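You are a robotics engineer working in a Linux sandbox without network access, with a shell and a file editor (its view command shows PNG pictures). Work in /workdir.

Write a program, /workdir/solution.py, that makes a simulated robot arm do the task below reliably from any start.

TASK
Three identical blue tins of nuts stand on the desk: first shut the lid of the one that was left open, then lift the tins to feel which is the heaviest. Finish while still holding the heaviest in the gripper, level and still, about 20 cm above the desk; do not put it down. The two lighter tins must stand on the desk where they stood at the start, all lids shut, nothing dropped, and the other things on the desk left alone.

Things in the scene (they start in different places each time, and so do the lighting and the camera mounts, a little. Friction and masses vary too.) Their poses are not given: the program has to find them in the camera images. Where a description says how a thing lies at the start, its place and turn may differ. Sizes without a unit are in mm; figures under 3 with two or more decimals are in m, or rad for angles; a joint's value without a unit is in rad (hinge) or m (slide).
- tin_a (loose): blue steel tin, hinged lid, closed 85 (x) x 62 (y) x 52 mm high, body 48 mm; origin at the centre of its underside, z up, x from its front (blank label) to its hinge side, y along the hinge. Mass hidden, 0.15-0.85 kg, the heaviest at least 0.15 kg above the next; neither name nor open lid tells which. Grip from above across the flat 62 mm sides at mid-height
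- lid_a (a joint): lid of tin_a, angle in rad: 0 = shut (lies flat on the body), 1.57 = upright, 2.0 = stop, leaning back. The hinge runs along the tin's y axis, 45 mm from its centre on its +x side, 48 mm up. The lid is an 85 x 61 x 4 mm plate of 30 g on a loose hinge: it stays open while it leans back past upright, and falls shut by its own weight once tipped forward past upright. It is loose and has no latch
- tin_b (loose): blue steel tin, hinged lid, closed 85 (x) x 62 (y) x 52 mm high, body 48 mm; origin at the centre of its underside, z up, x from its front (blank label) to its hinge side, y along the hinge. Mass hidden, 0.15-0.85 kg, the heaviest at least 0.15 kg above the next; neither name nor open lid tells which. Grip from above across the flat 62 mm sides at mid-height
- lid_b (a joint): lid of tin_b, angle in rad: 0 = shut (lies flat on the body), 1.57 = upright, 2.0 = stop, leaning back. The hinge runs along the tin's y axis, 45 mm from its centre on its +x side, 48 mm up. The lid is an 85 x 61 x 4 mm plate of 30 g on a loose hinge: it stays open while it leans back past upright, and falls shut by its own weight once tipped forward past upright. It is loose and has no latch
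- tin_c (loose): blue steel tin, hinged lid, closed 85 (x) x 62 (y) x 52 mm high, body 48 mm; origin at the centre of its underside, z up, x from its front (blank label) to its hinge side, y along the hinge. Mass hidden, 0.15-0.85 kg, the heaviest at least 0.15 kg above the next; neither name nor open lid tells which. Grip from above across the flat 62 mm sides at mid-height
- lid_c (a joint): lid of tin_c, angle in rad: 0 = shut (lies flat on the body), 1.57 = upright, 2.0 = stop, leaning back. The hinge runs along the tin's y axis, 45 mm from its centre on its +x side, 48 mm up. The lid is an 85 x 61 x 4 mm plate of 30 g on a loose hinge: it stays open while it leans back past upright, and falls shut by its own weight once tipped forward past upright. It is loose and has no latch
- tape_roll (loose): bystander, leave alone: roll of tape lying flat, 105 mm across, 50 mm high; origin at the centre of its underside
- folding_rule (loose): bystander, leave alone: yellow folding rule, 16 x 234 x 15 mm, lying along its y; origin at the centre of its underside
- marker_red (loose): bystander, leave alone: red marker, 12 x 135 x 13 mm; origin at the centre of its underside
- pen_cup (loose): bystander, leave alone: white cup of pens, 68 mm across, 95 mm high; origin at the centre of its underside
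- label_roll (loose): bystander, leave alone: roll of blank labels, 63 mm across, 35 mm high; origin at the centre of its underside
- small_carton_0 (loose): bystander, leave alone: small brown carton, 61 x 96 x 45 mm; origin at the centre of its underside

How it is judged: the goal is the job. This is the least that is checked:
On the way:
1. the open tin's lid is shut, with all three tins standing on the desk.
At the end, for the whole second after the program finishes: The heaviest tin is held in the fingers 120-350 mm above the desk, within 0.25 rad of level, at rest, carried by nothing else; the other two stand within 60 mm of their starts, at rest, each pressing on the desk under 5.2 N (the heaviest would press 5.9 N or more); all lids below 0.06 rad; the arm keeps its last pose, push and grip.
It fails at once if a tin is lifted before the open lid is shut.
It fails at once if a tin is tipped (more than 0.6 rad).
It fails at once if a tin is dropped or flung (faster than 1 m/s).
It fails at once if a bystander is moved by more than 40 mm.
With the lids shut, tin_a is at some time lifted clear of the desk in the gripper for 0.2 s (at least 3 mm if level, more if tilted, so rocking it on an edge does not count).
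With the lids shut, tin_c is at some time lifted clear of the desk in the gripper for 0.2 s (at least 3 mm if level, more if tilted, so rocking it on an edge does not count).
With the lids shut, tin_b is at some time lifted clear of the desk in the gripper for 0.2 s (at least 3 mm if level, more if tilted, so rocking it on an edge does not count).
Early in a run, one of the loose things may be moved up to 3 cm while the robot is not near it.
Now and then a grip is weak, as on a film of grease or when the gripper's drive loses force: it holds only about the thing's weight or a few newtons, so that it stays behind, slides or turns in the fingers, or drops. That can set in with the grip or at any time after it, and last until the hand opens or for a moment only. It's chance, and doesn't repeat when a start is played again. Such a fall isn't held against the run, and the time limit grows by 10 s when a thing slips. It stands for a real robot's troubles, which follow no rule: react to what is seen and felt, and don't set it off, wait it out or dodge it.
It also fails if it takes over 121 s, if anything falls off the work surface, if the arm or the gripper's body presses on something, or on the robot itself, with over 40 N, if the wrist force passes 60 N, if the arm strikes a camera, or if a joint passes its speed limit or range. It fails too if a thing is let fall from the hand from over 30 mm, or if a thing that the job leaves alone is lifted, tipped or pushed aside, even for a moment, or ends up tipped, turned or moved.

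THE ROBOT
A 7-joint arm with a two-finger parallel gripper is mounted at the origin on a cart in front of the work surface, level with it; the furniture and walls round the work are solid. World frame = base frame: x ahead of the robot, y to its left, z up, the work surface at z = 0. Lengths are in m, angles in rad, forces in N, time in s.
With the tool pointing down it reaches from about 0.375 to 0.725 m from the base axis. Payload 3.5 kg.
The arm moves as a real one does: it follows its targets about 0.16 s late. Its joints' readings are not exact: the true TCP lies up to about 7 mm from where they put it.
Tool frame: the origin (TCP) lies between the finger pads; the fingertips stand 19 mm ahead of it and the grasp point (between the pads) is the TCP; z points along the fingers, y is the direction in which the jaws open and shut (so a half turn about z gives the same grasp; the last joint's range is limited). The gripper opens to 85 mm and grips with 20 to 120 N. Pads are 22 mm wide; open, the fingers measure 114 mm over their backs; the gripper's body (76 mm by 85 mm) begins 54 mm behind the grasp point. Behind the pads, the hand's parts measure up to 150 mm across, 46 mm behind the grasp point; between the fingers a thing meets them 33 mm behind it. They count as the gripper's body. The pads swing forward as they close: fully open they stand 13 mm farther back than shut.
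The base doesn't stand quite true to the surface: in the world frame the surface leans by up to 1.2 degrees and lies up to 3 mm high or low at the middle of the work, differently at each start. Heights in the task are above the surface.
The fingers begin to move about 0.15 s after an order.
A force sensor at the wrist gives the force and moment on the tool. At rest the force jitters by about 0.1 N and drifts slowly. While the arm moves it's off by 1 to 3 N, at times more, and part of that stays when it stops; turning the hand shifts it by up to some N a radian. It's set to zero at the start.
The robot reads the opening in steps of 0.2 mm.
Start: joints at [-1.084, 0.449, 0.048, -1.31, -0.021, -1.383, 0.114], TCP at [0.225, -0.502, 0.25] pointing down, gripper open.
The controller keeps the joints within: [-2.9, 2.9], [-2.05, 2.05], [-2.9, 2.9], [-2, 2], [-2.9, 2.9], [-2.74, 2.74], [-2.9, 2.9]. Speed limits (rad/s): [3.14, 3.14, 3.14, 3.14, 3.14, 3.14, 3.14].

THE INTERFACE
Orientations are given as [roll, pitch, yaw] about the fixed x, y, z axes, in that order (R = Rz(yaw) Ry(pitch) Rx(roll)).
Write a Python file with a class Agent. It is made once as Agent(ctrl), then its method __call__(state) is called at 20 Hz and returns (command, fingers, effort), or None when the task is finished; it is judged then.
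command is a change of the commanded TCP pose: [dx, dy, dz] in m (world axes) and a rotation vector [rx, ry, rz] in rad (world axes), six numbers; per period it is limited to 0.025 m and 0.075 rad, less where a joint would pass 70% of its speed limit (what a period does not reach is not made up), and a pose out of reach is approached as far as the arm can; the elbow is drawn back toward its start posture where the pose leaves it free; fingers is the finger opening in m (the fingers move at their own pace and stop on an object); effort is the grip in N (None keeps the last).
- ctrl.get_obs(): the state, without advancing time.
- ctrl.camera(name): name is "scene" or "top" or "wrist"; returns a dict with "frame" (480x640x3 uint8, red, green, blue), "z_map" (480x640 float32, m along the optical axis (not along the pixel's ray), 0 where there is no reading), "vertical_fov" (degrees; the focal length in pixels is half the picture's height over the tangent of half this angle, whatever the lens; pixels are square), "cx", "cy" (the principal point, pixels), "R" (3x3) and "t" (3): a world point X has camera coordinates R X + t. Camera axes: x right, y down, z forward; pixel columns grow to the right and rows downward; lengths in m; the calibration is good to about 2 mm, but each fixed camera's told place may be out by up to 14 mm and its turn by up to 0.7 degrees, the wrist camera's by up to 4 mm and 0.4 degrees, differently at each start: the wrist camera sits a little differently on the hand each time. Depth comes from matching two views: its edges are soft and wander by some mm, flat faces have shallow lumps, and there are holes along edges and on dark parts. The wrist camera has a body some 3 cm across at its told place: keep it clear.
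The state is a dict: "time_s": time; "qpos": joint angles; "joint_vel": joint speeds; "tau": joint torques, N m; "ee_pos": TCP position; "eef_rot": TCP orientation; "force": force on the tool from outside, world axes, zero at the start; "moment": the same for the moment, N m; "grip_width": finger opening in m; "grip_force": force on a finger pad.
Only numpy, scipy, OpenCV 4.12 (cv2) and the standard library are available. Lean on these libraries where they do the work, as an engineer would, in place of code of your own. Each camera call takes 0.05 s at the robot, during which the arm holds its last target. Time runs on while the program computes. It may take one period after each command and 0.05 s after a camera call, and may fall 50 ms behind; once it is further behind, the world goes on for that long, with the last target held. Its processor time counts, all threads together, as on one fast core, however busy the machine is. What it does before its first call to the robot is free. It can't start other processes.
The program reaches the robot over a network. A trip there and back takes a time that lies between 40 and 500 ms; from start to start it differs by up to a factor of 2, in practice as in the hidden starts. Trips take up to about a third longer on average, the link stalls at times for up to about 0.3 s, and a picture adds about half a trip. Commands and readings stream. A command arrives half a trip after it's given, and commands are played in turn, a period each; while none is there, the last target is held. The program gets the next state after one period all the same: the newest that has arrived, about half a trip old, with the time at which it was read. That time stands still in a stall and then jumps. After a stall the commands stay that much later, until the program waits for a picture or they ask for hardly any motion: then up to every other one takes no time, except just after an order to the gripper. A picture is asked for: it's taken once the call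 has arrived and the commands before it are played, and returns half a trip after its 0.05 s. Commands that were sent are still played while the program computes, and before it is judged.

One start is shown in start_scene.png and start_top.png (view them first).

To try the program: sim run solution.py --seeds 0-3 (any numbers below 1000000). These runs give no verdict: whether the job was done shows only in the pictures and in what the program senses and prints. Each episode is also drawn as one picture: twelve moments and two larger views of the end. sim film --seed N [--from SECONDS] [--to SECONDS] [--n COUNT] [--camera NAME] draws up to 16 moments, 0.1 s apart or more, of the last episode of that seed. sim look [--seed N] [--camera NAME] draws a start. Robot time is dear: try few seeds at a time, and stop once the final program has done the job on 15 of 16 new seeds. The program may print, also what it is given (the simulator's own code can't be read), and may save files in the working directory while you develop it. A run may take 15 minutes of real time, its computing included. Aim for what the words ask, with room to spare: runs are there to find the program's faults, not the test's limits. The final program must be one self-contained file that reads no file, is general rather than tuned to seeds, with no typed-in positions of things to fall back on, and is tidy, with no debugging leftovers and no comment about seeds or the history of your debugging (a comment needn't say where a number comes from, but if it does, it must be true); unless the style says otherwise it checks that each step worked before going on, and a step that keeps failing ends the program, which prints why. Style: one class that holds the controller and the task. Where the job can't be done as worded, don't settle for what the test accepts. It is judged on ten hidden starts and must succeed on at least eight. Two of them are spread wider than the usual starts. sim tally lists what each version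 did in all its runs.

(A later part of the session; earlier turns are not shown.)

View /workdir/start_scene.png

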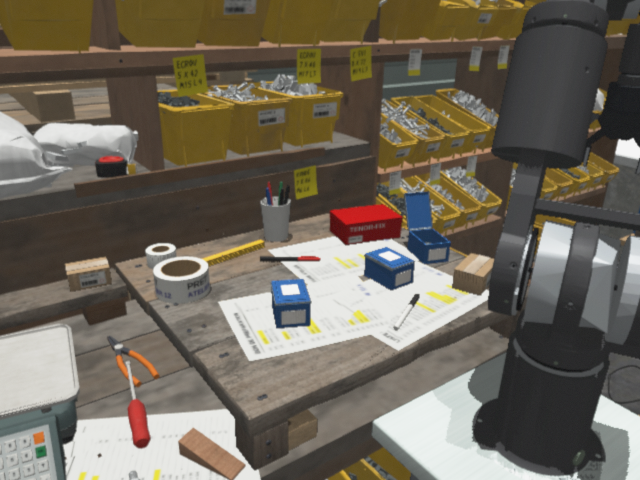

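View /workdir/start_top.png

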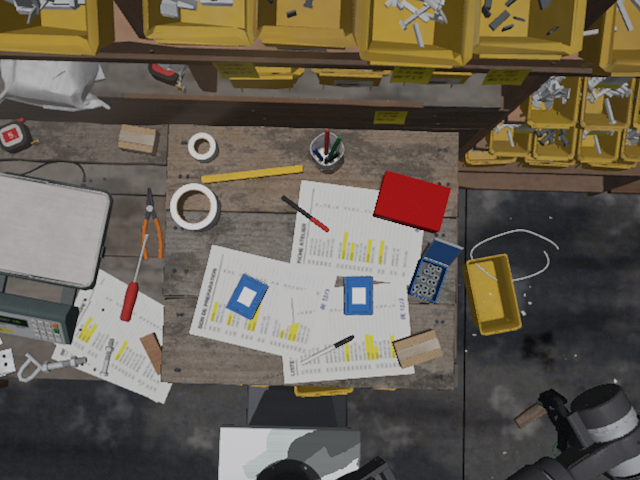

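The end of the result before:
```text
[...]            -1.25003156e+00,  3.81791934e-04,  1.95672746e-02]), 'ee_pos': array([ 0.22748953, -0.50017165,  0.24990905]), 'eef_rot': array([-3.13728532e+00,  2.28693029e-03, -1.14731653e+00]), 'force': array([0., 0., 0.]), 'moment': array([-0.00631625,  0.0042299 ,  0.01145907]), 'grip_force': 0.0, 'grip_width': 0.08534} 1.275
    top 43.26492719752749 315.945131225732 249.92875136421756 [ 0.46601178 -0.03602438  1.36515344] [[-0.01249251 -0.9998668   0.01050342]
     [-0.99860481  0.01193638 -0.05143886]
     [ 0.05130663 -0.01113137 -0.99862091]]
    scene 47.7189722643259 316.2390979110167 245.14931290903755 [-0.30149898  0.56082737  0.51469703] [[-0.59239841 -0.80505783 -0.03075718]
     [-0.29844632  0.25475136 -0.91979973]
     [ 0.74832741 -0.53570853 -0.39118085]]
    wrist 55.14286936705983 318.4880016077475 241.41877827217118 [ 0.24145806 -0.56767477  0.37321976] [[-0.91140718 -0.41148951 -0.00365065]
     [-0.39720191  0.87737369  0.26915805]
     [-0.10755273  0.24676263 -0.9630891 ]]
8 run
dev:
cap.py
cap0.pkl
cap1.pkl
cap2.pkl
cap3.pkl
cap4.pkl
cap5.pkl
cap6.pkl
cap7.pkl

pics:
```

```bash
cd /workdir; cat > dev/v.py <<'E'
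import pickle,numpy as np,cv2
T=[];S=[]
for k in range(8):
    d=pickle.load(open(f'dev/cap{k}.pkl','rb'))
    T.append(cv2.resize(d['top']['frame'][90:420,120:520,::-1],None,fx=1.2,fy=1.2))
cv2.imwrite('dev/tops.png',np.vstack([np.hstack(T[:4]),np.hstack(T[4:])]))
d=pickle.load(open('dev/cap1.pkl','rb'))
def cloud(c):
    f=240/np.tan(np.radians(c['vertical_fov'])/2)
    v,u=np.mgrid[:480,:640]; z=c['z_map']
    P=np.dstack([(u-c['cx'])/f*z,(v-c['cy'])/f*z,z])
    return (P-c['t'])@np.array(c['R'])
o=[]
for n in('top','scene'):
    W=cloud(d[n]); h=cv2.applyColorMap(np.clip((W[...,2]+.02)/.16*255,0,255).astype('u1'),cv2.COLORMAP_TURBO); h[d[n]['z_map']==0]=0
    o.append(np.hstack([d[n]['frame'][...,::-1],h]))
z=d['wrist']['z_map']
o.append(np.hstack([d['wrist']['frame'][...,::-1],cv2.applyColorMap(np.clip(z/1.5*255,0,255).astype('u1'),cv2.COLORMAP_TURBO)]))
cv2.imwrite('dev/d.png',np.vstack(o))
E
python3 dev/v.py
```

View /workdir/dev/tops.png

View /workdir/dev/d.png

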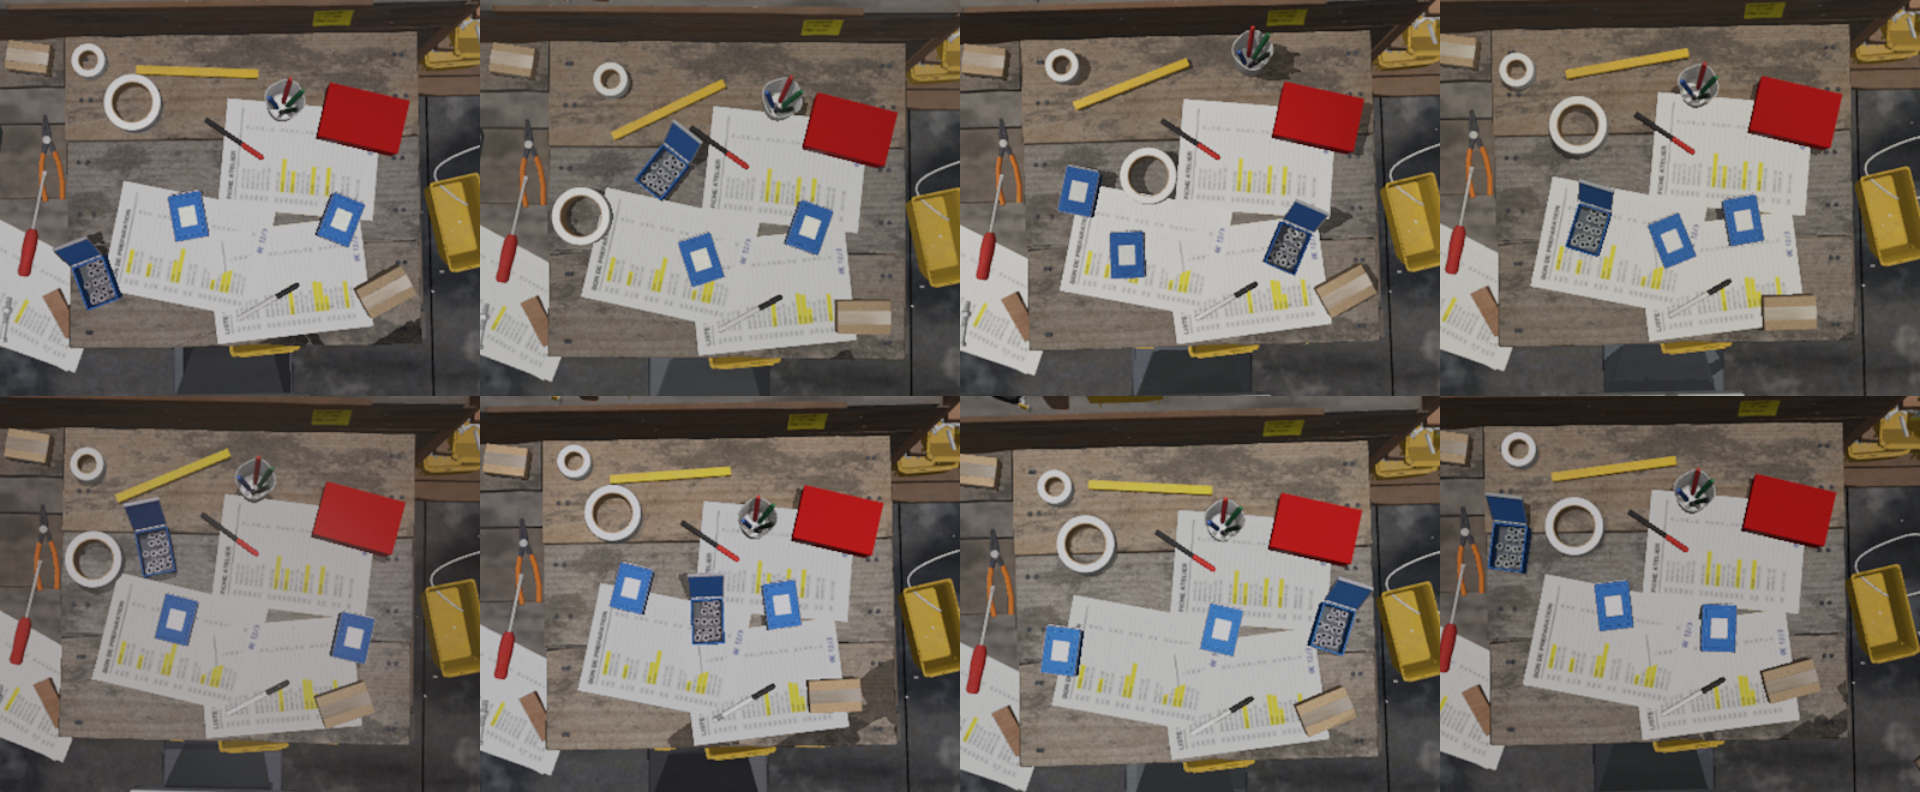

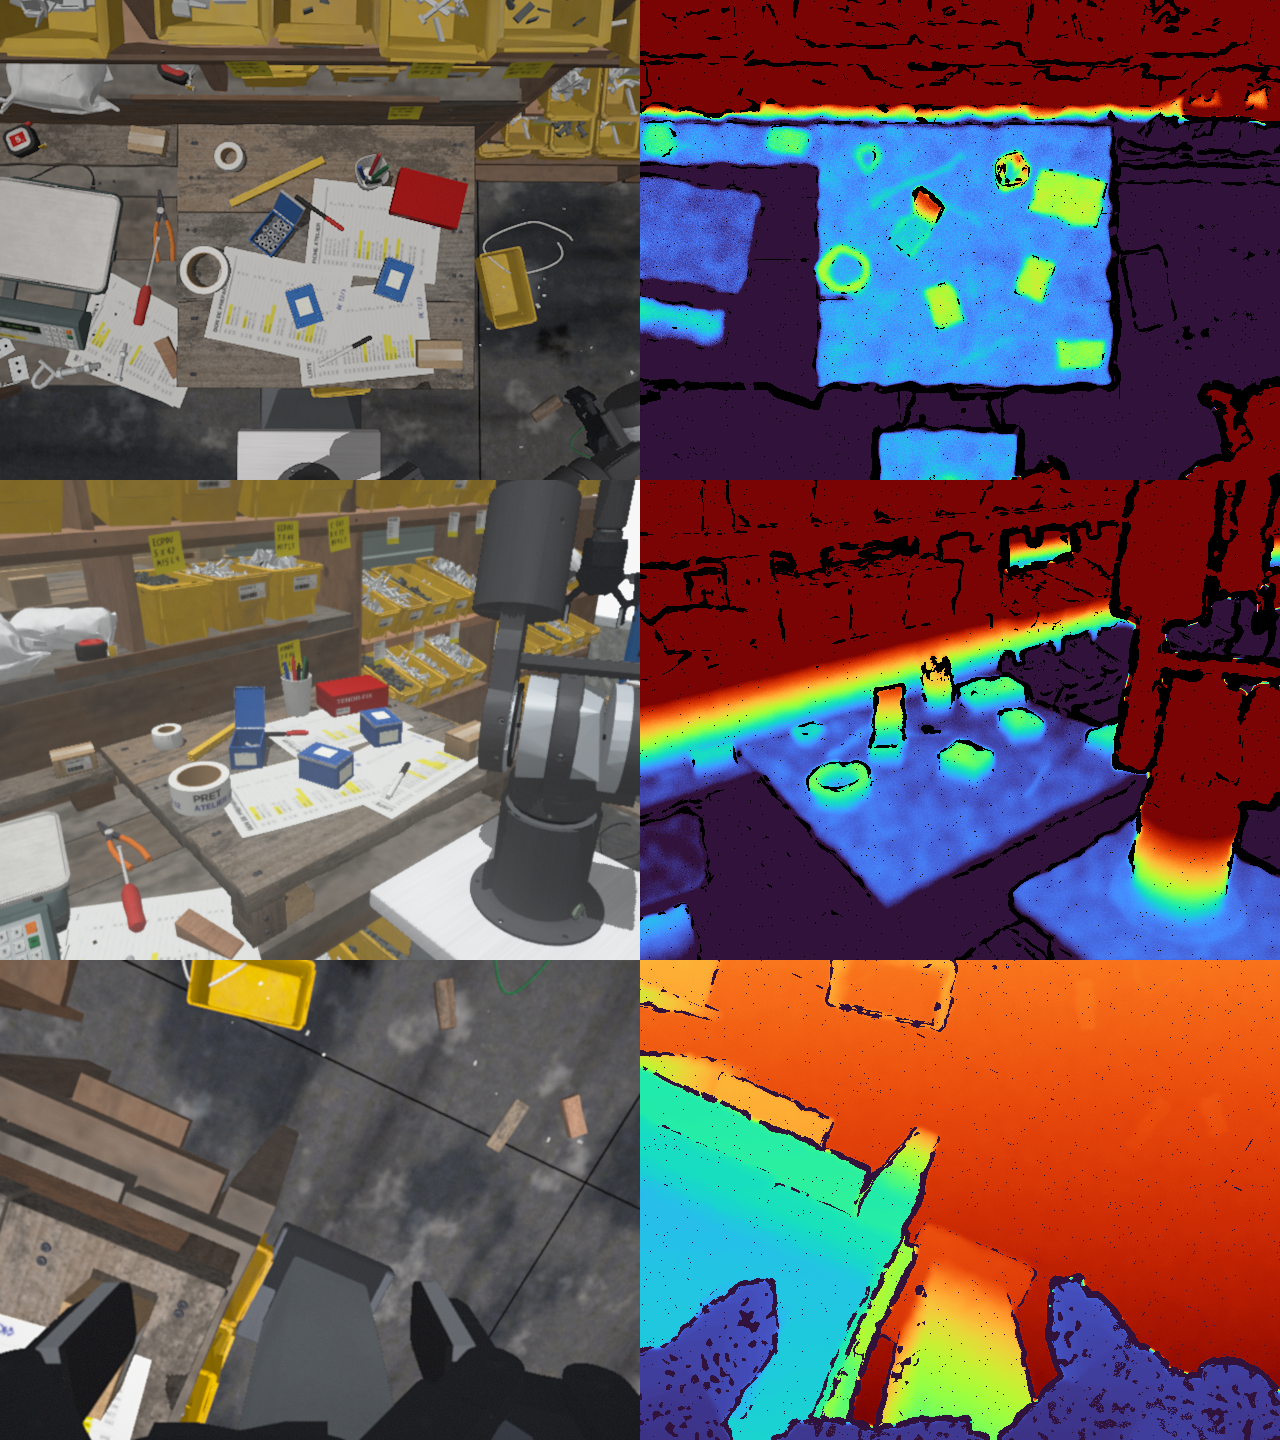

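```bash
cd /workdir; cat > dev/u.py <<'E'
import pickle,numpy as np,cv2
from scipy.spatial.transform import Rotation as Rot
np.set_printoptions(precision=4,suppress=True,linewidth=160)
def cloud(c):
    f=240/np.tan(np.radians(c['vertical_fov'])/2)
    v,u=np.mgrid[:480,:640]; z=c['z_map']
    P=np.dstack([(u-c['cx'])/f*z,(v-c['cy'])/f*z,z])
    return (P-c['t'])@np.array(c['R'])
E
cat > dev/g.py <<'E'
from u import *
for k in range(8):
    d=pickle.load(open(f'dev/cap{k}.pkl','rb'))
    st=d['st'];R=Rot.from_euler('xyz',st['eef_rot']).as_matrix()
    c=d['wrist'];T=(cloud(c)-st['ee_pos'])@R
    m=(c['z_map']>0)&(c['z_map']<.2)
    print(k,'cam',(-c['R'].T@c['t']-st['ee_pos'])@R,'minz',c['z_map'][m].min(),[ (np.percentile(T[m&(s*T[...,1]>0)][:,2],99.5).round(4), np.median(T[m&(s*T[...,1]>0)&(T[...,2]>-.005)],0)) for s in(1,-1)])
    c=d['top'];W=cloud(c);h=cv2.cvtColor(c['frame'],cv2.COLOR_RGB2HSV)
    b=cv2.inRange(h,(100,110,30),(125,255,255))
    n,l,s,_=cv2.connectedComponentsWithStats(b)
    for i in range(1,n):
        if s[i,4]>25:
            p=W[(l==i)&(c['z_map']>0)]
            if len(p): print('   ',s[i,4],np.median(p,0),p[:,2].max().round(3),np.percentile(h[l==i],[10,50,90],axis=0).T.ravel())
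    P=W[c['z_map']>0]; q=P[(abs(P[:,1])<.3)&(P[:,0]>.6)]
    print('  front',[ (z,np.percentile(q[(q[:,2]>z)&(q[:,2]<z+.05),0],1).round(2)) for z in (.12,.15,.2,.3,.35,.4,.45,.5,.55,.6,.7) if ((q[:,2]>z)&(q[:,2]<z+.05)).any()])
E
python3 dev/g.py | sed 's/np.float64//g'
```

```text
0 cam [ 0.067   0.0146 -0.1235] minz 0.064213425 [((0.0102), array([0.0009, 0.0441, 0.0006])), ((0.0223), array([-0.0017, -0.044 , -0.0008]))]
    35 [ 0.6977 -0.1098  0.0321] 0.057 [109.  110.  112.6 142.2 170.  204.8  57.4  70.  128.6]
    773 [0.4914 0.0546 0.0534] 0.065 [107.  107.  108.  152.2 171.  177.  152.  171.  175. ]
    778 [ 0.4818 -0.2252  0.0541] 0.065 [107. 108. 108. 160. 171. 177. 151. 166. 171.]
    417 [0.4286 0.2499 0.0884] 0.112 [108. 108. 109. 167. 176. 184.  97. 100. 101.]
    445 [0.3702 0.2356 0.0238] 0.053 [108.  109.  110.  138.4 179.  194.   54.   61.  142. ]
  front [(0.12, (0.84)), (0.15, (0.84)), (0.2, (0.85)), (0.3, (0.83)), (0.35, (0.83)), (0.4, (0.83)), (0.45, (0.83)), (0.5, (0.79)), (0.55, (0.78))]
1 cam [ 0.067   0.0145 -0.1235] minz 0.067544416 [((0.0169), array([-0.0018,  0.0477,  0.0009])), ((0.0243), array([-0.0023, -0.043 , -0.0004]))]
    42 [ 0.7241 -0.1142  0.0637] 0.091 [108.  110.  113.9 135.5 162.5 197.6  60.1  67.5 116.1]
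    458 [0.6466 0.048  0.0991] 0.127 [108. 108. 108. 166. 172. 178. 106. 108. 109.]
    327 [0.6015 0.0875 0.0324] 0.052 [108.  108.  109.  125.6 169.  185.   64.  108.  140. ]
    791 [ 0.4954 -0.1818  0.0597] 0.074 [107. 107. 108. 159. 170. 176. 139. 148. 153.]
    788 [0.4374 0.0133 0.0601] 0.071 [107. 107. 108. 158. 169. 178. 146. 154. 159.]
  front [(0.12, (0.65)), (0.15, (0.85)), (0.2, (0.85)), (0.3, (0.85)), (0.35, (0.84)), (0.4, (0.84)), (0.45, (0.84)), (0.5, (0.8)), (0.55, (0.8))]
2 cam [ 0.067   0.0145 -0.1235] minz 0.06901088 [((0.0178), array([-0.0036,  0.0457,  0.0004])), ((0.0288), array([-0.0034, -0.0439,  0.0004]))]
    34 [ 0.7933 -0.1195  0.058 ] 0.086 [108.  110.  114.7 143.3 162.5 201.5  43.   49.5 138. ]
    739 [0.5542 0.1925 0.0621] 0.076 [108. 108. 108. 160. 171. 177. 137. 142. 150.]
    443 [ 0.4935 -0.2191  0.0894] 0.121 [108.  108.  109.  169.  175.  183.   93.2  97.   98. ]
    295 [ 0.439  -0.1958  0.0305] 0.06 [108.  109.  110.  138.  183.  199.6  63.4  96.  123. ]
    764 [0.4338 0.1061 0.0585] 0.073 [108.  108.  108.  148.3 171.  179.  133.  140.  146.7]
  front [(0.12, (0.85)), (0.15, (0.85)), (0.2, (0.85)), (0.3, (0.85)), (0.35, (0.84)), (0.4, (0.84)), (0.45, (0.84)), (0.5, (0.8)), (0.55, (0.8)), (0.6, (0.86))]
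3 cam [ 0.067   0.0145 -0.1235] minz 0.0666009 [((0.0167), array([-0.0013,  0.0423,  0.001 ])), ((0.0251), array([-0.0026, -0.0466, -0.0002]))]
    41 [ 0.706  -0.0434  0.0613] 0.093 [108. 110. 114. 134. 180. 199.  55.  67. 119.]
    390 [0.5138 0.1216 0.0868] 0.115 [107. 108. 108. 163. 171. 182.  78.  86.  87.]
    784 [ 0.4646 -0.1414  0.0513] 0.066 [107.  107.  107.  153.3 167.  173.  140.  152.  155. ]
    285 [0.4481 0.1448 0.0301] 0.049 [107.  108.  109.  141.4 181.  195.   59.4 106.  129.6]
    798 [ 0.431  -0.0115  0.0562] 0.07 [107. 107. 108. 149. 167. 174. 140. 151. 154.]
  front [(0.12, (0.83)), (0.15, (0.83)), (0.2, (0.85)), (0.3, (0.83)), (0.35, (0.83)), (0.4, (0.82)), (0.45, (0.81)), (0.5, (0.79)), (0.55, (0.79))]
4 cam [ 0.067   0.0145 -0.1234] minz 0.06445306 [((0.0185), array([-0.0044,  0.0476,  0.0018])), ((0.0263), array([-0.0017, -0.0439, -0.0003]))]
    382 [0.66   0.1295 0.0894] 0.12 [111. 112. 113. 110. 113. 118.  78.  80.  81.]
    140 [0.6153 0.0992 0.0305] 0.057 [109.  110.  111.  115.  134.  146.   98.9 113.  130. ]
    726 [0.473  0.0688 0.0614] 0.075 [109. 109. 110. 128. 139. 145. 133. 144. 148.]
    732 [ 0.4499 -0.2591  0.0603] 0.073 [109.  110.  110.  130.1 138.  144.  133.  141.  145. ]
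  front [(0.12, (0.68)), (0.15, (0.84)), (0.2, (0.86)), (0.3, (0.84)), (0.35, (0.84)), (0.4, (0.83)), (0.45, (0.83)), (0.5, (0.8)), (0.55, (0.8))]
5 cam [ 0.067   0.0146 -0.1235] minz 0.05749003 [((0.0103), array([0.0039, 0.0446, 0.0005])), ((0.0261), array([ 0.0031, -0.0434,  0.0012]))]
    740 [0.5485 0.1274 0.0517] 0.062 [107. 107. 108. 156. 169. 174. 165. 180. 183.]
    440 [ 0.5456 -0.0115  0.0802] 0.113 [108.  108.  109.  172.9 178.  188.  101.  104.  106. ]
    767 [ 0.5111 -0.1499  0.0466] 0.058 [107. 107. 108. 149. 169. 175. 165. 183. 186.]
    194 [ 0.4934 -0.0085  0.0168] 0.041 [106.  108.  110.  130.  171.  191.7  92.3 133.  163. ]
  front [(0.12, (0.84)), (0.15, (0.84)), (0.2, (0.85)), (0.3, (0.83)), (0.35, (0.83)), (0.4, (0.82)), (0.45, (0.81)), (0.5, (0.79)), (0.55, (0.79))]
6 cam [ 0.067   0.0145 -0.1234] minz 0.060606416 [((0.0148), array([0.0033, 0.0441, 0.0011])), ((0.0235), array([ 0.0024, -0.0439,  0.0006]))]
    29 [ 0.6691 -0.0713  0.0337] 0.075 [108.  110.  112.2 138.  183.  221.4  44.6  60.  159.2]
    508 [ 0.5334 -0.3006  0.0754] 0.111 [106.  107.  107.  171.7 177.  183.3 103.  107.  109. ]
    785 [ 0.4798 -0.0753  0.0441] 0.057 [105.  106.  106.  158.  167.  173.  170.4 183.  186. ]
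    415 [ 0.4802 -0.2799  0.0173] 0.04 [105.  107.  108.  135.4 180.  206.6  46.   82.  156.6]
    796 [0.4537 0.2164 0.0441] 0.057 [105. 106. 106. 155. 168. 173. 166. 180. 184.]
    57 [0.446  0.1853 0.0156] 0.025 [107.  108.  109.  178.4 222.  255.   39.6  44.   47. ]
  front [(0.12, (0.83)), (0.15, (0.83)), (0.2, (0.84)), (0.3, (0.83)), (0.35, (0.83)), (0.4, (0.82)), (0.45, (0.81)), (0.5, (0.79)), (0.55, (0.79))]
7 cam [ 0.067   0.0145 -0.1235] minz 0.06444068 [((0.0134), array([-0.0003,  0.043 ,  0.0009])), ((0.0265), array([-0.0018, -0.0456, -0.0003]))]
    37 [ 0.7012 -0.0656  0.0724] 0.098 [108.  111.  114.4 131.  184.  207.   38.6  55.  135.8]
    521 [0.6733 0.2443 0.0953] 0.13 [108. 108. 109. 176. 183. 191.  85.  89.  90.]
    478 [0.617  0.2545 0.034 ] 0.053 [107.  108.  110.  137.4 184.  204.   40.   54.  134. ]
    819 [0.5023 0.0615 0.0529] 0.068 [107. 107. 108. 156. 173. 179. 144. 160. 165.]
    813 [ 0.4632 -0.1276  0.0509] 0.064 [107. 107. 108. 150. 172. 179. 144. 159. 165.]
  front [(0.12, (0.68)), (0.15, (0.84)), (0.2, (0.84)), (0.3, (0.84)), (0.35, (0.83)), (0.4, (0.83)), (0.45, (0.83)), (0.5, (0.79)), (0.55, (0.78))]
```

```bash
cd /workdir; cat > solution.py <<'E'
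"""Shut the open tin, weigh the three tins in the hand, and hold up the heaviest."""
import itertools
from types import SimpleNamespace

import cv2
import numpy as np
from scipy.optimize import least_squares
from scipy.spatial.transform import Rotation

PERIOD = 0.05
UP = np.array([0.0, 0.0, 1.0])

# The tin, in its own frame.
LENGTH, WIDTH, HEIGHT, BODY_HEIGHT = 0.085, 0.062, 0.052, 0.048
HINGE_X, LID_REACH, LID_STOP = 0.045, 0.0875, 2.0

# The hand.
FULL_OPEN, FINGERTIP, FINGER_THICKNESS, PAD_WIDTH = 0.085, 0.019, 0.0145, 0.022
GRIP_FORCE = 80.0

# Heights above the desk: of the TCP, then of the tin's underside.
HOVER_HEIGHT, GRASP_HEIGHT = 0.20, 0.027
WEIGH_HEIGHT, SHOW_HEIGHT = 0.018, 0.20

# Where the desk lies in front of the robot: (x, y) lower and upper bounds.
WORK_AREA = np.array([[0.25, -0.42], [0.82, 0.42]])
ATTEMPTS = 4


class TaskError(Exception):
    """A step cannot be completed; the message says why."""


class Agent:
    """The task is a generator that yields one pose change per control period."""

    def __init__(self, ctrl):
        self.ctrl = ctrl
        self.state = None
        self.pos = self.rot = None  # the commanded TCP pose
        self.fingers = FULL_OPEN
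        self.task = self.run()

    def __call__(self, state):
        self.state = state
        try:
            return next(self.task), self.fingers, GRIP_FORCE
        except StopIteration:
            return None
        except TaskError as error:
            print(f"Stopped at {state['time_s']:.1f} s: {error}")
            return None

    # ------------------------------------------------------------------ task

    def run(self):
        self.pos, self.rot = self.measured_pose()
        tins = self.survey()
        for tin in tins:
            if tin.is_open:
                yield from self.shut_lid(tin)
        tins.sort(key=lambda tin: np.linalg.norm(tin.pos - self.pos))
        for tin in tins:
            yield from self.pick_up(tin)
            yield from self.put_down(tin)
            self.log('w', tin.weights)
        heaviest = max(tins, key=lambda tin: np.mean(tin.weights))
        yield from self.hold_up(heaviest)

    def shut_lid(self, tin):
        """Leave the hand over the tin, with the lid seen to be shut."""
        for attempt in range(ATTEMPTS + 1):
            view = yield from self.inspect(tin)
            if not tin.is_open:
                return view
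            if attempt < ATTEMPTS:
                yield from self.tip_lid(tin, view)
        raise TaskError("the lid does not shut")

    def tip_lid(self, tin, view):
        """Reach behind the lid with shut fingers and draw it forward past upright."""
        back = self.tin_rotation(tin).apply([1.0, 0.0, 0.0])
        edge_x = HINGE_X - LID_REACH * np.cos(LID_STOP)
        edge_z = BODY_HEIGHT + LID_REACH * np.sin(LID_STOP)
        tip_height = edge_z - 0.020
        behind = tin.pos + (edge_x + PAD_WIDTH / 2 + 0.016) * back + tip_height * UP
        ahead = tin.pos + 0.015 * back + (tip_height + 0.004) * UP

        # Far from the base the fingers point outward, which lengthens the reach.
        lean = np.clip((np.hypot(*behind[:2]) - 0.62) / 0.3, 0.0, 0.55)
        lean *= np.sign(back @ behind)
        rot = Rotation.from_rotvec(lean * np.cross(back, UP)) * self.hand_rotation(tin)
        to_tcp = rot.apply([0.0, 0.0, -FINGERTIP])
        behind += to_tcp + 0.02 * np.tan(abs(lean)) * back
        ahead += to_tcp
        self.log('lid', behind, lean)

        self.fingers = 0.0
        yield from self.move(behind + 0.06 * UP, rot)
        yield from self.set_fingers(0.0)
        yield from self.move(behind, speed=0.10, guarded=True)
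        yield from self.move(ahead, speed=0.10, guarded=True, exact=False)
        self.fingers = FULL_OPEN
        yield from self.glide(self.pos + 0.04 * UP, self.rot, 0.25)

    def pick_up(self, tin):
        """Lift the tin just clear of the desk and weigh it; grip afresh if it slips."""
        for _ in range(ATTEMPTS):
            view = yield from self.shut_lid(tin)
            grasp, opening = self.plan_grasp(tin, view)
            self.fingers = opening
            yield from self.move(grasp + 0.06 * UP, self.hand_rotation(tin))
            yield from self.set_fingers(opening)
            yield from self.move(grasp, speed=0.10, guarded=True)
            tare = yield from self.vertical_force()
            tin.opening = opening
            yield from self.set_fingers(0.0)
            tin.grasp = self.pos.copy()
            tin.seat = self.seat_in_hand()
            yield from self.move(self.pos + WEIGH_HEIGHT * UP, speed=0.04, exact=False)
            loaded = yield from self.vertical_force(20)
            if self.holds(tin):
                tin.weights.append(tare - loaded)
                return
            print("The tin slipped; gripping it afresh.")
            yield from self.put_down(tin)
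        raise TaskError("the tin cannot be gripped firmly")

    def put_down(self, tin):
        yield from self.move(tin.grasp, speed=0.04, exact=False)
        yield from self.set_fingers(tin.opening)
        yield from self.vertical_force()
        yield from self.glide(np.r_[self.pos[:2], tin.pos[2] + HOVER_HEIGHT], self.rot, 0.25)

    def hold_up(self, tin):
        yield from self.pick_up(tin)
        yield from self.move(tin.grasp + SHOW_HEIGHT * UP, speed=0.15)
        yield from self.vertical_force()
        self.log('final', self.holds(tin), tin.weights)

    def holds(self, tin):
        seat = self.seat_in_hand()
        self.log('seat', tin.seat, seat, self.state['grip_width'], self.state['grip_force'])
        return True

    def plan_grasp(self, tin, view):
        return tin.pos + GRASP_HEIGHT * UP, FULL_OPEN

    def log(self, *a):
        print(f"{self.state['time_s']:.2f}", *a)

    # ------------------------------------------------------------ perception

    def capture(self, name):
        """A picture, with its blue pixels marked and its depth turned into world points."""
        shot = self.ctrl.camera(name)
        depth = shot["z_map"]
        rows, cols = np.indices(depth.shape, dtype=np.float32)
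        focal = depth.shape[0] / 2 / np.tan(np.radians(shot["vertical_fov"]) / 2)
        rays = np.dstack([(cols - shot["cx"]) / focal, (rows - shot["cy"]) / focal,
                          np.ones_like(depth)])
        R, t = np.asarray(shot["R"]), np.asarray(shot["t"])
        hsv = cv2.cvtColor(shot["frame"], cv2.COLOR_RGB2HSV)
        blue = cv2.inRange(hsv, (98, 80, 25), (122, 255, 255))
        return SimpleNamespace(points=(rays * depth[..., None] - t) @ R, valid=depth > 0,
                               blue=blue, R=R, t=t, focal=focal,
                               centre=np.array([shot["cx"], shot["cy"]]))

    @staticmethod
    def project(view, points):
        local = points @ view.R.T + view.t
        return view.centre + view.focal * local[:, :2] / local[:, 2:]

    @staticmethod
    def fit_plane(points, start_height, bands):
        """Coefficients of z = a x + b y + c, from the points in ever narrower bands round it."""
        design = np.c_[points[:, :2], np.ones(len(points))]
        plane = np.array([0.0, 0.0, start_height])
        for band in bands:
            near = np.abs(design @ plane - points[:, 2]) < band
            if near.sum() < 50:
                return None
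            plane = np.linalg.lstsq(design[near], points[near, 2], rcond=None)[0]
        return plane

    def find_desk(self, view):
        """Add the desk's plane, and each pixel's height above it, to the view."""
        xy = view.points[..., :2]
        view.in_area = view.valid & ((xy > WORK_AREA[0]) & (xy < WORK_AREA[1])).all(axis=-1)
        view.desk = self.fit_plane(view.points[::4, ::4][view.in_area[::4, ::4]], 0.0,
                                   (0.03, 0.012, 0.006, 0.004))
        if view.desk is None:
            raise TaskError("the desk is not in view")
        view.height = view.points[..., 2] - xy @ view.desk[:2] - view.desk[2]

    def find_tins(self, view, pixel_size):
        """Every tin-sized blue thing in the view; pixel_size is a pixel's rough span on it."""
        self.find_desk(view)
        speck, gap = (np.ones((2 * int(size / pixel_size / 2) + 1,) * 2, np.uint8)
                      for size in (0.002, 0.008))
        blue = cv2.morphologyEx(view.blue, cv2.MORPH_OPEN, speck)
        blue[view.valid & ~view.in_area] = 0
        count, labels, stats, _ = cv2.connectedComponentsWithStats(cv2.dilate(blue, gap))
        tins = []
        for label in range(1, count):
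            if stats[label, cv2.CC_STAT_AREA] * pixel_size ** 2 < 0.002:
                continue
            mask = (labels == label) & (blue > 0)
            if (mask & view.valid & (view.height > 0.03)).sum() * pixel_size ** 2 > 0.001:
                tins.append(self.fit_tin(view, mask, pixel_size))
        return tins

    def fit_tin(self, view, mask, pixel_size):
        """Place the tin's model so that its outline matches the mask's convex outline."""
        points, heights = view.points[mask & view.valid], view.height[mask & view.valid]
        raised = heights > HEIGHT + 0.03
        is_open = raised.mean() > 0.1
        angles = np.linspace(0, 2 * np.pi, 72, endpoint=False)
        normals = np.array([np.cos(angles), np.sin(angles)])
        hull = cv2.convexHull(cv2.findNonZero(mask.astype(np.uint8)))[:, 0]
        outline = (hull @ normals).max(axis=0) + 0.5
        corners = self.tin_corners(is_open)

        def place(x, y):
            return np.array([x, y, view.desk @ [x, y, 1.0]])

        def misfit(pose):
            world = Rotation.from_euler("z", pose[2]).apply(corners) + place(*pose[:2])
            return ((self.project(view, world) @ normals).max(axis=0) - outline) * pixel_size

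        centre = points[~raised, :2].mean(axis=0) if (~raised).any() else points[0, :2]
        if is_open:
            towards_lid = points[raised, :2].mean(axis=0) - centre
            yaws = [np.arctan2(towards_lid[1], towards_lid[0])]
        else:
            yaws = np.pi / 3 * np.arange(-1, 2)
        fit = min((least_squares(misfit, [*centre, yaw], loss="soft_l1", f_scale=0.001,
                                 x_scale=[0.01, 0.01, 0.2], max_nfev=25) for yaw in yaws),
                  key=lambda result: result.cost)
        return SimpleNamespace(pos=place(*fit.x[:2]), yaw=fit.x[2], is_open=is_open,
                               misfit=np.abs(fit.fun).mean(), top=np.median(heights))

    @staticmethod
    def tin_corners(is_open):
        corners = list(itertools.product((-LENGTH / 2, LENGTH / 2), (-WIDTH / 2, WIDTH / 2),
                                         (0.0, BODY_HEIGHT if is_open else HEIGHT)))
        if is_open:
            swing = Rotation.from_euler("y", LID_STOP)
            edge = list(itertools.product((-LID_REACH,), (-WIDTH / 2, WIDTH / 2),
                                          (0.0, HEIGHT - BODY_HEIGHT)))
            corners.extend(swing.apply(edge) + [HINGE_X, 0.0, BODY_HEIGHT])
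        return np.array(corners)

    def survey(self):
        """Find the three tins from the top camera."""
        for _ in range(ATTEMPTS):
            view = self.capture("top")
            tins = self.find_tins(view, np.linalg.norm(view.t) / view.focal)
            if len(tins) >= 3:
                tins = sorted(tins, key=lambda tin: tin.misfit)[:3]
                for tin in tins:
                    tin.weights = []
                    self.log(tin)
                return tins
        raise TaskError(f"found {len(tins)} tins instead of three")

    def inspect(self, tin):
        """Look at the tin from above with the wrist camera and update what is known of it."""
        self.fingers = FULL_OPEN
        for _ in range(ATTEMPTS):
            yield from self.travel(tin.pos + HOVER_HEIGHT * UP, self.hand_rotation(tin))
            view = self.capture("wrist")
            found = self.find_tins(view, (HOVER_HEIGHT + 0.07) / view.focal)
            seen = min(found, key=lambda other: np.linalg.norm(other.pos - tin.pos), default=None)
            self.log('seen', seen, view.desk)
            if seen is None or np.linalg.norm(seen.pos - tin.pos) > 0.08:
                continue
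            tin.pos, tin.yaw, tin.is_open = seen.pos, seen.yaw, seen.is_open
            if seen.misfit < 0.003:
                return view
        raise TaskError("the tin is not seen standing upright where it should be")

    def seat_in_hand(self):
        """The plane of the held tin's lid in the tool frame, or None if there is none."""
        view = self.capture("wrist")
        pos, rot = self.measured_pose()
        local = rot.inv().apply(view.points[::2, ::2][view.valid[::2, ::2]] - pos)
        local = local[(np.abs(local) < [0.035, 0.02, 0.05]).all(axis=1)]
        if len(local) < 200:
            return None
        return self.fit_plane(local, np.median(local[:, 2]), (0.02, 0.008, 0.004))

    # ---------------------------------------------------------------- motion

    @staticmethod
    def tin_rotation(tin):
        return Rotation.from_euler("z", tin.yaw)

    @staticmethod
    def hand_rotation(tin):
        """Pointing down with the jaws across the tin and the camera on the far side."""
        bearing = np.arctan2(tin.pos[1], tin.pos[0])
        yaw = bearing + (tin.yaw - bearing + np.pi / 2) % np.pi - np.pi / 2
        return Rotation.from_euler("xyz", [np.pi, 0.0, yaw])

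    def measured_pose(self):
        return np.array(self.state["ee_pos"]), Rotation.from_euler("xyz", self.state["eef_rot"])

    def step_to(self, pos, rot):
        command = np.r_[pos - self.pos, (rot * self.rot.inv()).as_rotvec()]
        self.pos, self.rot = pos, rot
        return command

    def glide(self, pos, rot, speed, guarded=False, around_base=False):
        """Command a smooth path with the given peak speed, without waiting for the arm."""
        start, start_rot = self.pos, self.rot
        turn = (rot * start_rot.inv()).as_rotvec()
        distance = np.linalg.norm(pos - start)
        duration = np.pi / 2 * max(distance / speed, np.linalg.norm(turn) / 1.0)
        steps = int(np.ceil(max(duration, 2 * np.sqrt(distance)) / PERIOD)) + 1
        force = np.array(self.state["force"])
        for share in (1 - np.cos(np.pi * np.arange(1, steps + 1) / steps)) / 2:
            point = start + share * (pos - start)
            if around_base:
                radius = (1 - share) * np.hypot(*start[:2]) + share * np.hypot(*pos[:2])
                point[:2] *= radius / np.hypot(*point[:2])
            yield self.step_to(point, Rotation.from_rotvec(share * turn) * start_rot)

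    def settle(self):
        """Wait until the arm has stopped at the commanded pose, or as near as it gets."""
        start = last = self.state["time_s"]
        calm = 0
        while calm < 2 and last - start < 3.0:
            yield np.zeros(6)
            if self.state["time_s"] > last:
                last = self.state["time_s"]
                arrived = np.linalg.norm(self.state["ee_pos"] - self.pos) < 0.005
                still = np.abs(self.state["joint_vel"]).max() < 0.015
                calm = calm + 1 if still and (arrived or last - start > 1.2) else 0

    def move(self, pos, rot=None, speed=0.25, guarded=False, exact=True, around_base=False):
        """Go to a pose and stop there; if exact, make up what the arm fell short."""
        rot = self.rot if rot is None else rot
        for _ in range(3):
            yield from self.glide(pos, rot, speed, guarded, around_base)
            yield from self.settle()
            at, at_rot = self.measured_pose()
            miss, twist = np.linalg.norm(at - pos), (rot * at_rot.inv()).magnitude()
            self.log('  move', np.round(pos, 3), np.round((at - pos) * 1000, 1), round(twist, 3))
            if not exact or (miss < 0.004 and twist < 0.02):
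                return
            self.pos, self.rot = at, at_rot
        if miss > 0.01 or twist > 0.1:
            raise TaskError(f"the arm cannot reach {np.round(pos, 3)}")

    def travel(self, pos, rot):
        yield from self.move(pos, rot, speed=0.40, around_base=True, exact=False)

    def set_fingers(self, opening):
        """Move the fingers and wait until they are there or press on something."""
        self.fingers = opening
        start = self.state["time_s"]
        while self.state["time_s"] - start < 3.0:
            if abs(self.state["grip_width"] - opening) < 0.003:
                return
            if opening == 0.0 and self.state["grip_force"] > 0.7 * GRIP_FORCE:
                return
            yield np.zeros(6)

    def vertical_force(self, count=10):
        """The mean of fresh force readings, with the arm at rest."""
        readings = {}
        while len(readings) < count:
            yield np.zeros(6)
            readings[self.state["time_s"]] = self.state["force"][2]
        return np.mean(list(readings.values()))
E
cat > dev/wrap.py <<'E'

import pickle as _pk, time as _tm
_Base=Agent
class _C:
    def __init__(s,c,a): s.c=c; s.a=a
    def camera(s,n):
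        d=s.c.camera(n); s.a.pics.append((n,s.a.state,d)); return d
    def get_obs(s): return s.c.get_obs()
class Agent(_Base):
    def __init__(s,ctrl):
        np.set_printoptions(precision=4,suppress=True,linewidth=200)
        s.pics=[]; s.rec=[]
        super().__init__(_C(ctrl,s))
    def __call__(s,st):
        r=super().__call__(st)
        s.rec.append((st,s.pos.copy(),s.fingers))
        if r is None:
            n='/workdir/dev/log_%d.pkl'%(_tm.time_ns()//1000%10**10+int(abs(s.rec[0][0]['tau'][0])*1e6))
            print(n); _pk.dump((s.rec,s.pics),open(n,'wb'))
        return r
E
cat > dev/t.py <<'E'
import sys; sys.path.insert(0,'.')
from u import *
import solution as S, time
for k in range(8):
    d=pickle.load(open(f'dev/cap{k}.pkl','rb'))
    class C: camera=staticmethod(lambda n:d[n])
    a=S.Agent(C); a.state=d['st']; t=time.time(); a.survey(); print(time.time()-t)
E
python3 dev/t.py
```

```text
0.00 namespace(pos=array([0.4923, 0.0555, 0.0033]), yaw=np.float64(0.15845717846789434), is_open=np.False_, misfit=np.float64(0.00130234194441438), top=np.float64(0.05006885789409454), weights=[])
0.00 namespace(pos=array([ 0.4821, -0.2266,  0.0047]), yaw=np.float64(-0.3997034972398089), is_open=np.False_, misfit=np.float64(0.0016922981635868136), top=np.float64(0.04919001821514132), weights=[])
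0.00 namespace(pos=array([0.3669, 0.2259, 0.0005]), yaw=np.float64(0.3161300394349254), is_open=np.True_, misfit=np.float64(0.004195003461579925), top=np.float64(0.04274006136952961), weights=[])
0.09847092628479004
0.00 namespace(pos=array([ 0.4949, -0.1831,  0.0103]), yaw=np.float64(-0.35455931838342414), is_open=np.False_, misfit=np.float64(0.001827990129282338), top=np.float64(0.04897027146145453), weights=[])
0.00 namespace(pos=array([0.4376, 0.0138, 0.0128]), yaw=np.float64(0.30983015359612676), is_open=np.False_, misfit=np.float64(0.0020258521428307215), top=np.float64(0.04721923735227538), weights=[])
0.00 namespace(pos=array([0.5925, 0.089 , 0.0128]), yaw=np.float64(-0.7036834348196505), is_open=np.True_, misfit=np.float64(0.004042531956178718), top=np.float64(0.052991564988775094), weights=[])
0.058965206146240234
0.00 namespace(pos=array([0.5546, 0.1926, 0.0146]), yaw=np.float64(-0.21547822373961245), is_open=np.False_, misfit=np.float64(0.0017038958234514385), top=np.float64(0.0468157489137474), weights=[])
0.00 namespace(pos=array([0.4343, 0.1062, 0.0122]), yaw=np.float64(-0.004164814440684289), is_open=np.False_, misfit=np.float64(0.0022871298565413857), top=np.float64(0.046190914725690355), weights=[])
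0.00 namespace(pos=array([ 0.4316, -0.1899,  0.0072]), yaw=np.float64(-0.41993384532430456), is_open=np.True_, misfit=np.float64(0.004891484816697848), top=np.float64(0.06138890270662598), weights=[])
0.06441068649291992
0.00 namespace(pos=array([ 0.4312, -0.0119,  0.0077]), yaw=np.float64(0.3641286190058609), is_open=np.False_, misfit=np.float64(0.0018896513589472075), top=np.float64(0.048322113424822365), weights=[])
0.00 namespace(pos=array([ 0.4649, -0.1415,  0.0059]), yaw=np.float64(0.15085580198160167), is_open=np.False_, misfit=np.float64(0.0024575389770132216), top=np.float64(0.0452822098963422), weights=[])
0.00 namespace(pos=array([0.449 , 0.1414, 0.0086]), yaw=np.float64(-0.34737202405500855), is_open=np.True_, misfit=np.float64(0.004401724480517761), top=np.float64(0.05468606806338167), weights=[])
0.056229352951049805
0.00 namespace(pos=array([0.4738, 0.0697, 0.0114]), yaw=np.float64(-0.23138767222026507), is_open=np.False_, misfit=np.float64(0.002425112172164723), top=np.float64(0.049842392660505844), weights=[])
0.00 namespace(pos=array([ 0.4491, -0.259 ,  0.0131]), yaw=np.float64(-0.21231621540434584), is_open=np.False_, misfit=np.float64(0.0034383143463663094), top=np.float64(0.0470595563221578), weights=[])
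0.00 namespace(pos=array([0.5927, 0.1123, 0.0098]), yaw=np.float64(0.20166655735606948), is_open=np.True_, misfit=np.float64(0.004402078529460144), top=np.float64(0.06959132921737249), weights=[])
0.053229570388793945
0.00 namespace(pos=array([ 0.5111, -0.151 , -0.0039]), yaw=np.float64(0.10396024878288404), is_open=np.False_, misfit=np.float64(0.001586942580541303), top=np.float64(0.05031410907358708), weights=[])
0.00 namespace(pos=array([0.5491, 0.1279, 0.0008]), yaw=np.float64(-0.26148753933439595), is_open=np.False_, misfit=np.float64(0.001750110654704916), top=np.float64(0.05032919321644208), weights=[])
0.00 namespace(pos=array([ 0.4784, -0.013 , -0.0014]), yaw=np.float64(-0.013453413355118089), is_open=np.True_, misfit=np.float64(0.004519001595509361), top=np.float64(0.06634863642181321), weights=[])
0.052648305892944336
0.00 namespace(pos=array([ 0.4795, -0.0751, -0.0049]), yaw=np.float64(-0.26085534030083063), is_open=np.False_, misfit=np.float64(0.0014593499488423731), top=np.float64(0.0488921682478327), weights=[])
0.00 namespace(pos=array([ 0.4524,  0.2167, -0.0055]), yaw=np.float64(-0.16072418782694275), is_open=np.False_, misfit=np.float64(0.0017909721666810666), top=np.float64(0.0485081022545444), weights=[])
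0.00 namespace(pos=array([ 0.4692, -0.2782, -0.004 ]), yaw=np.float64(-0.2931002142702676), is_open=np.True_, misfit=np.float64(0.0037801671430573677), top=np.float64(0.05241112267148992), weights=[])
0.052979230880737305
0.00 namespace(pos=array([ 0.4603, -0.1276,  0.0019]), yaw=np.float64(-0.03463122361426654), is_open=np.False_, misfit=np.float64(0.0014801620724012442), top=np.float64(0.04905225663165038), weights=[])
0.00 namespace(pos=array([0.5032, 0.0613, 0.0059]), yaw=np.float64(0.10090376362013964), is_open=np.False_, misfit=np.float64(0.0016384069989739197), top=np.float64(0.04696387227170114), weights=[])
0.00 namespace(pos=array([0.605 , 0.2529, 0.0112]), yaw=np.float64(-0.18660065877219342), is_open=np.True_, misfit=np.float64(0.004190185713646336), top=np.float64(0.0480923996009303), weights=[])
0.055040597915649414
```

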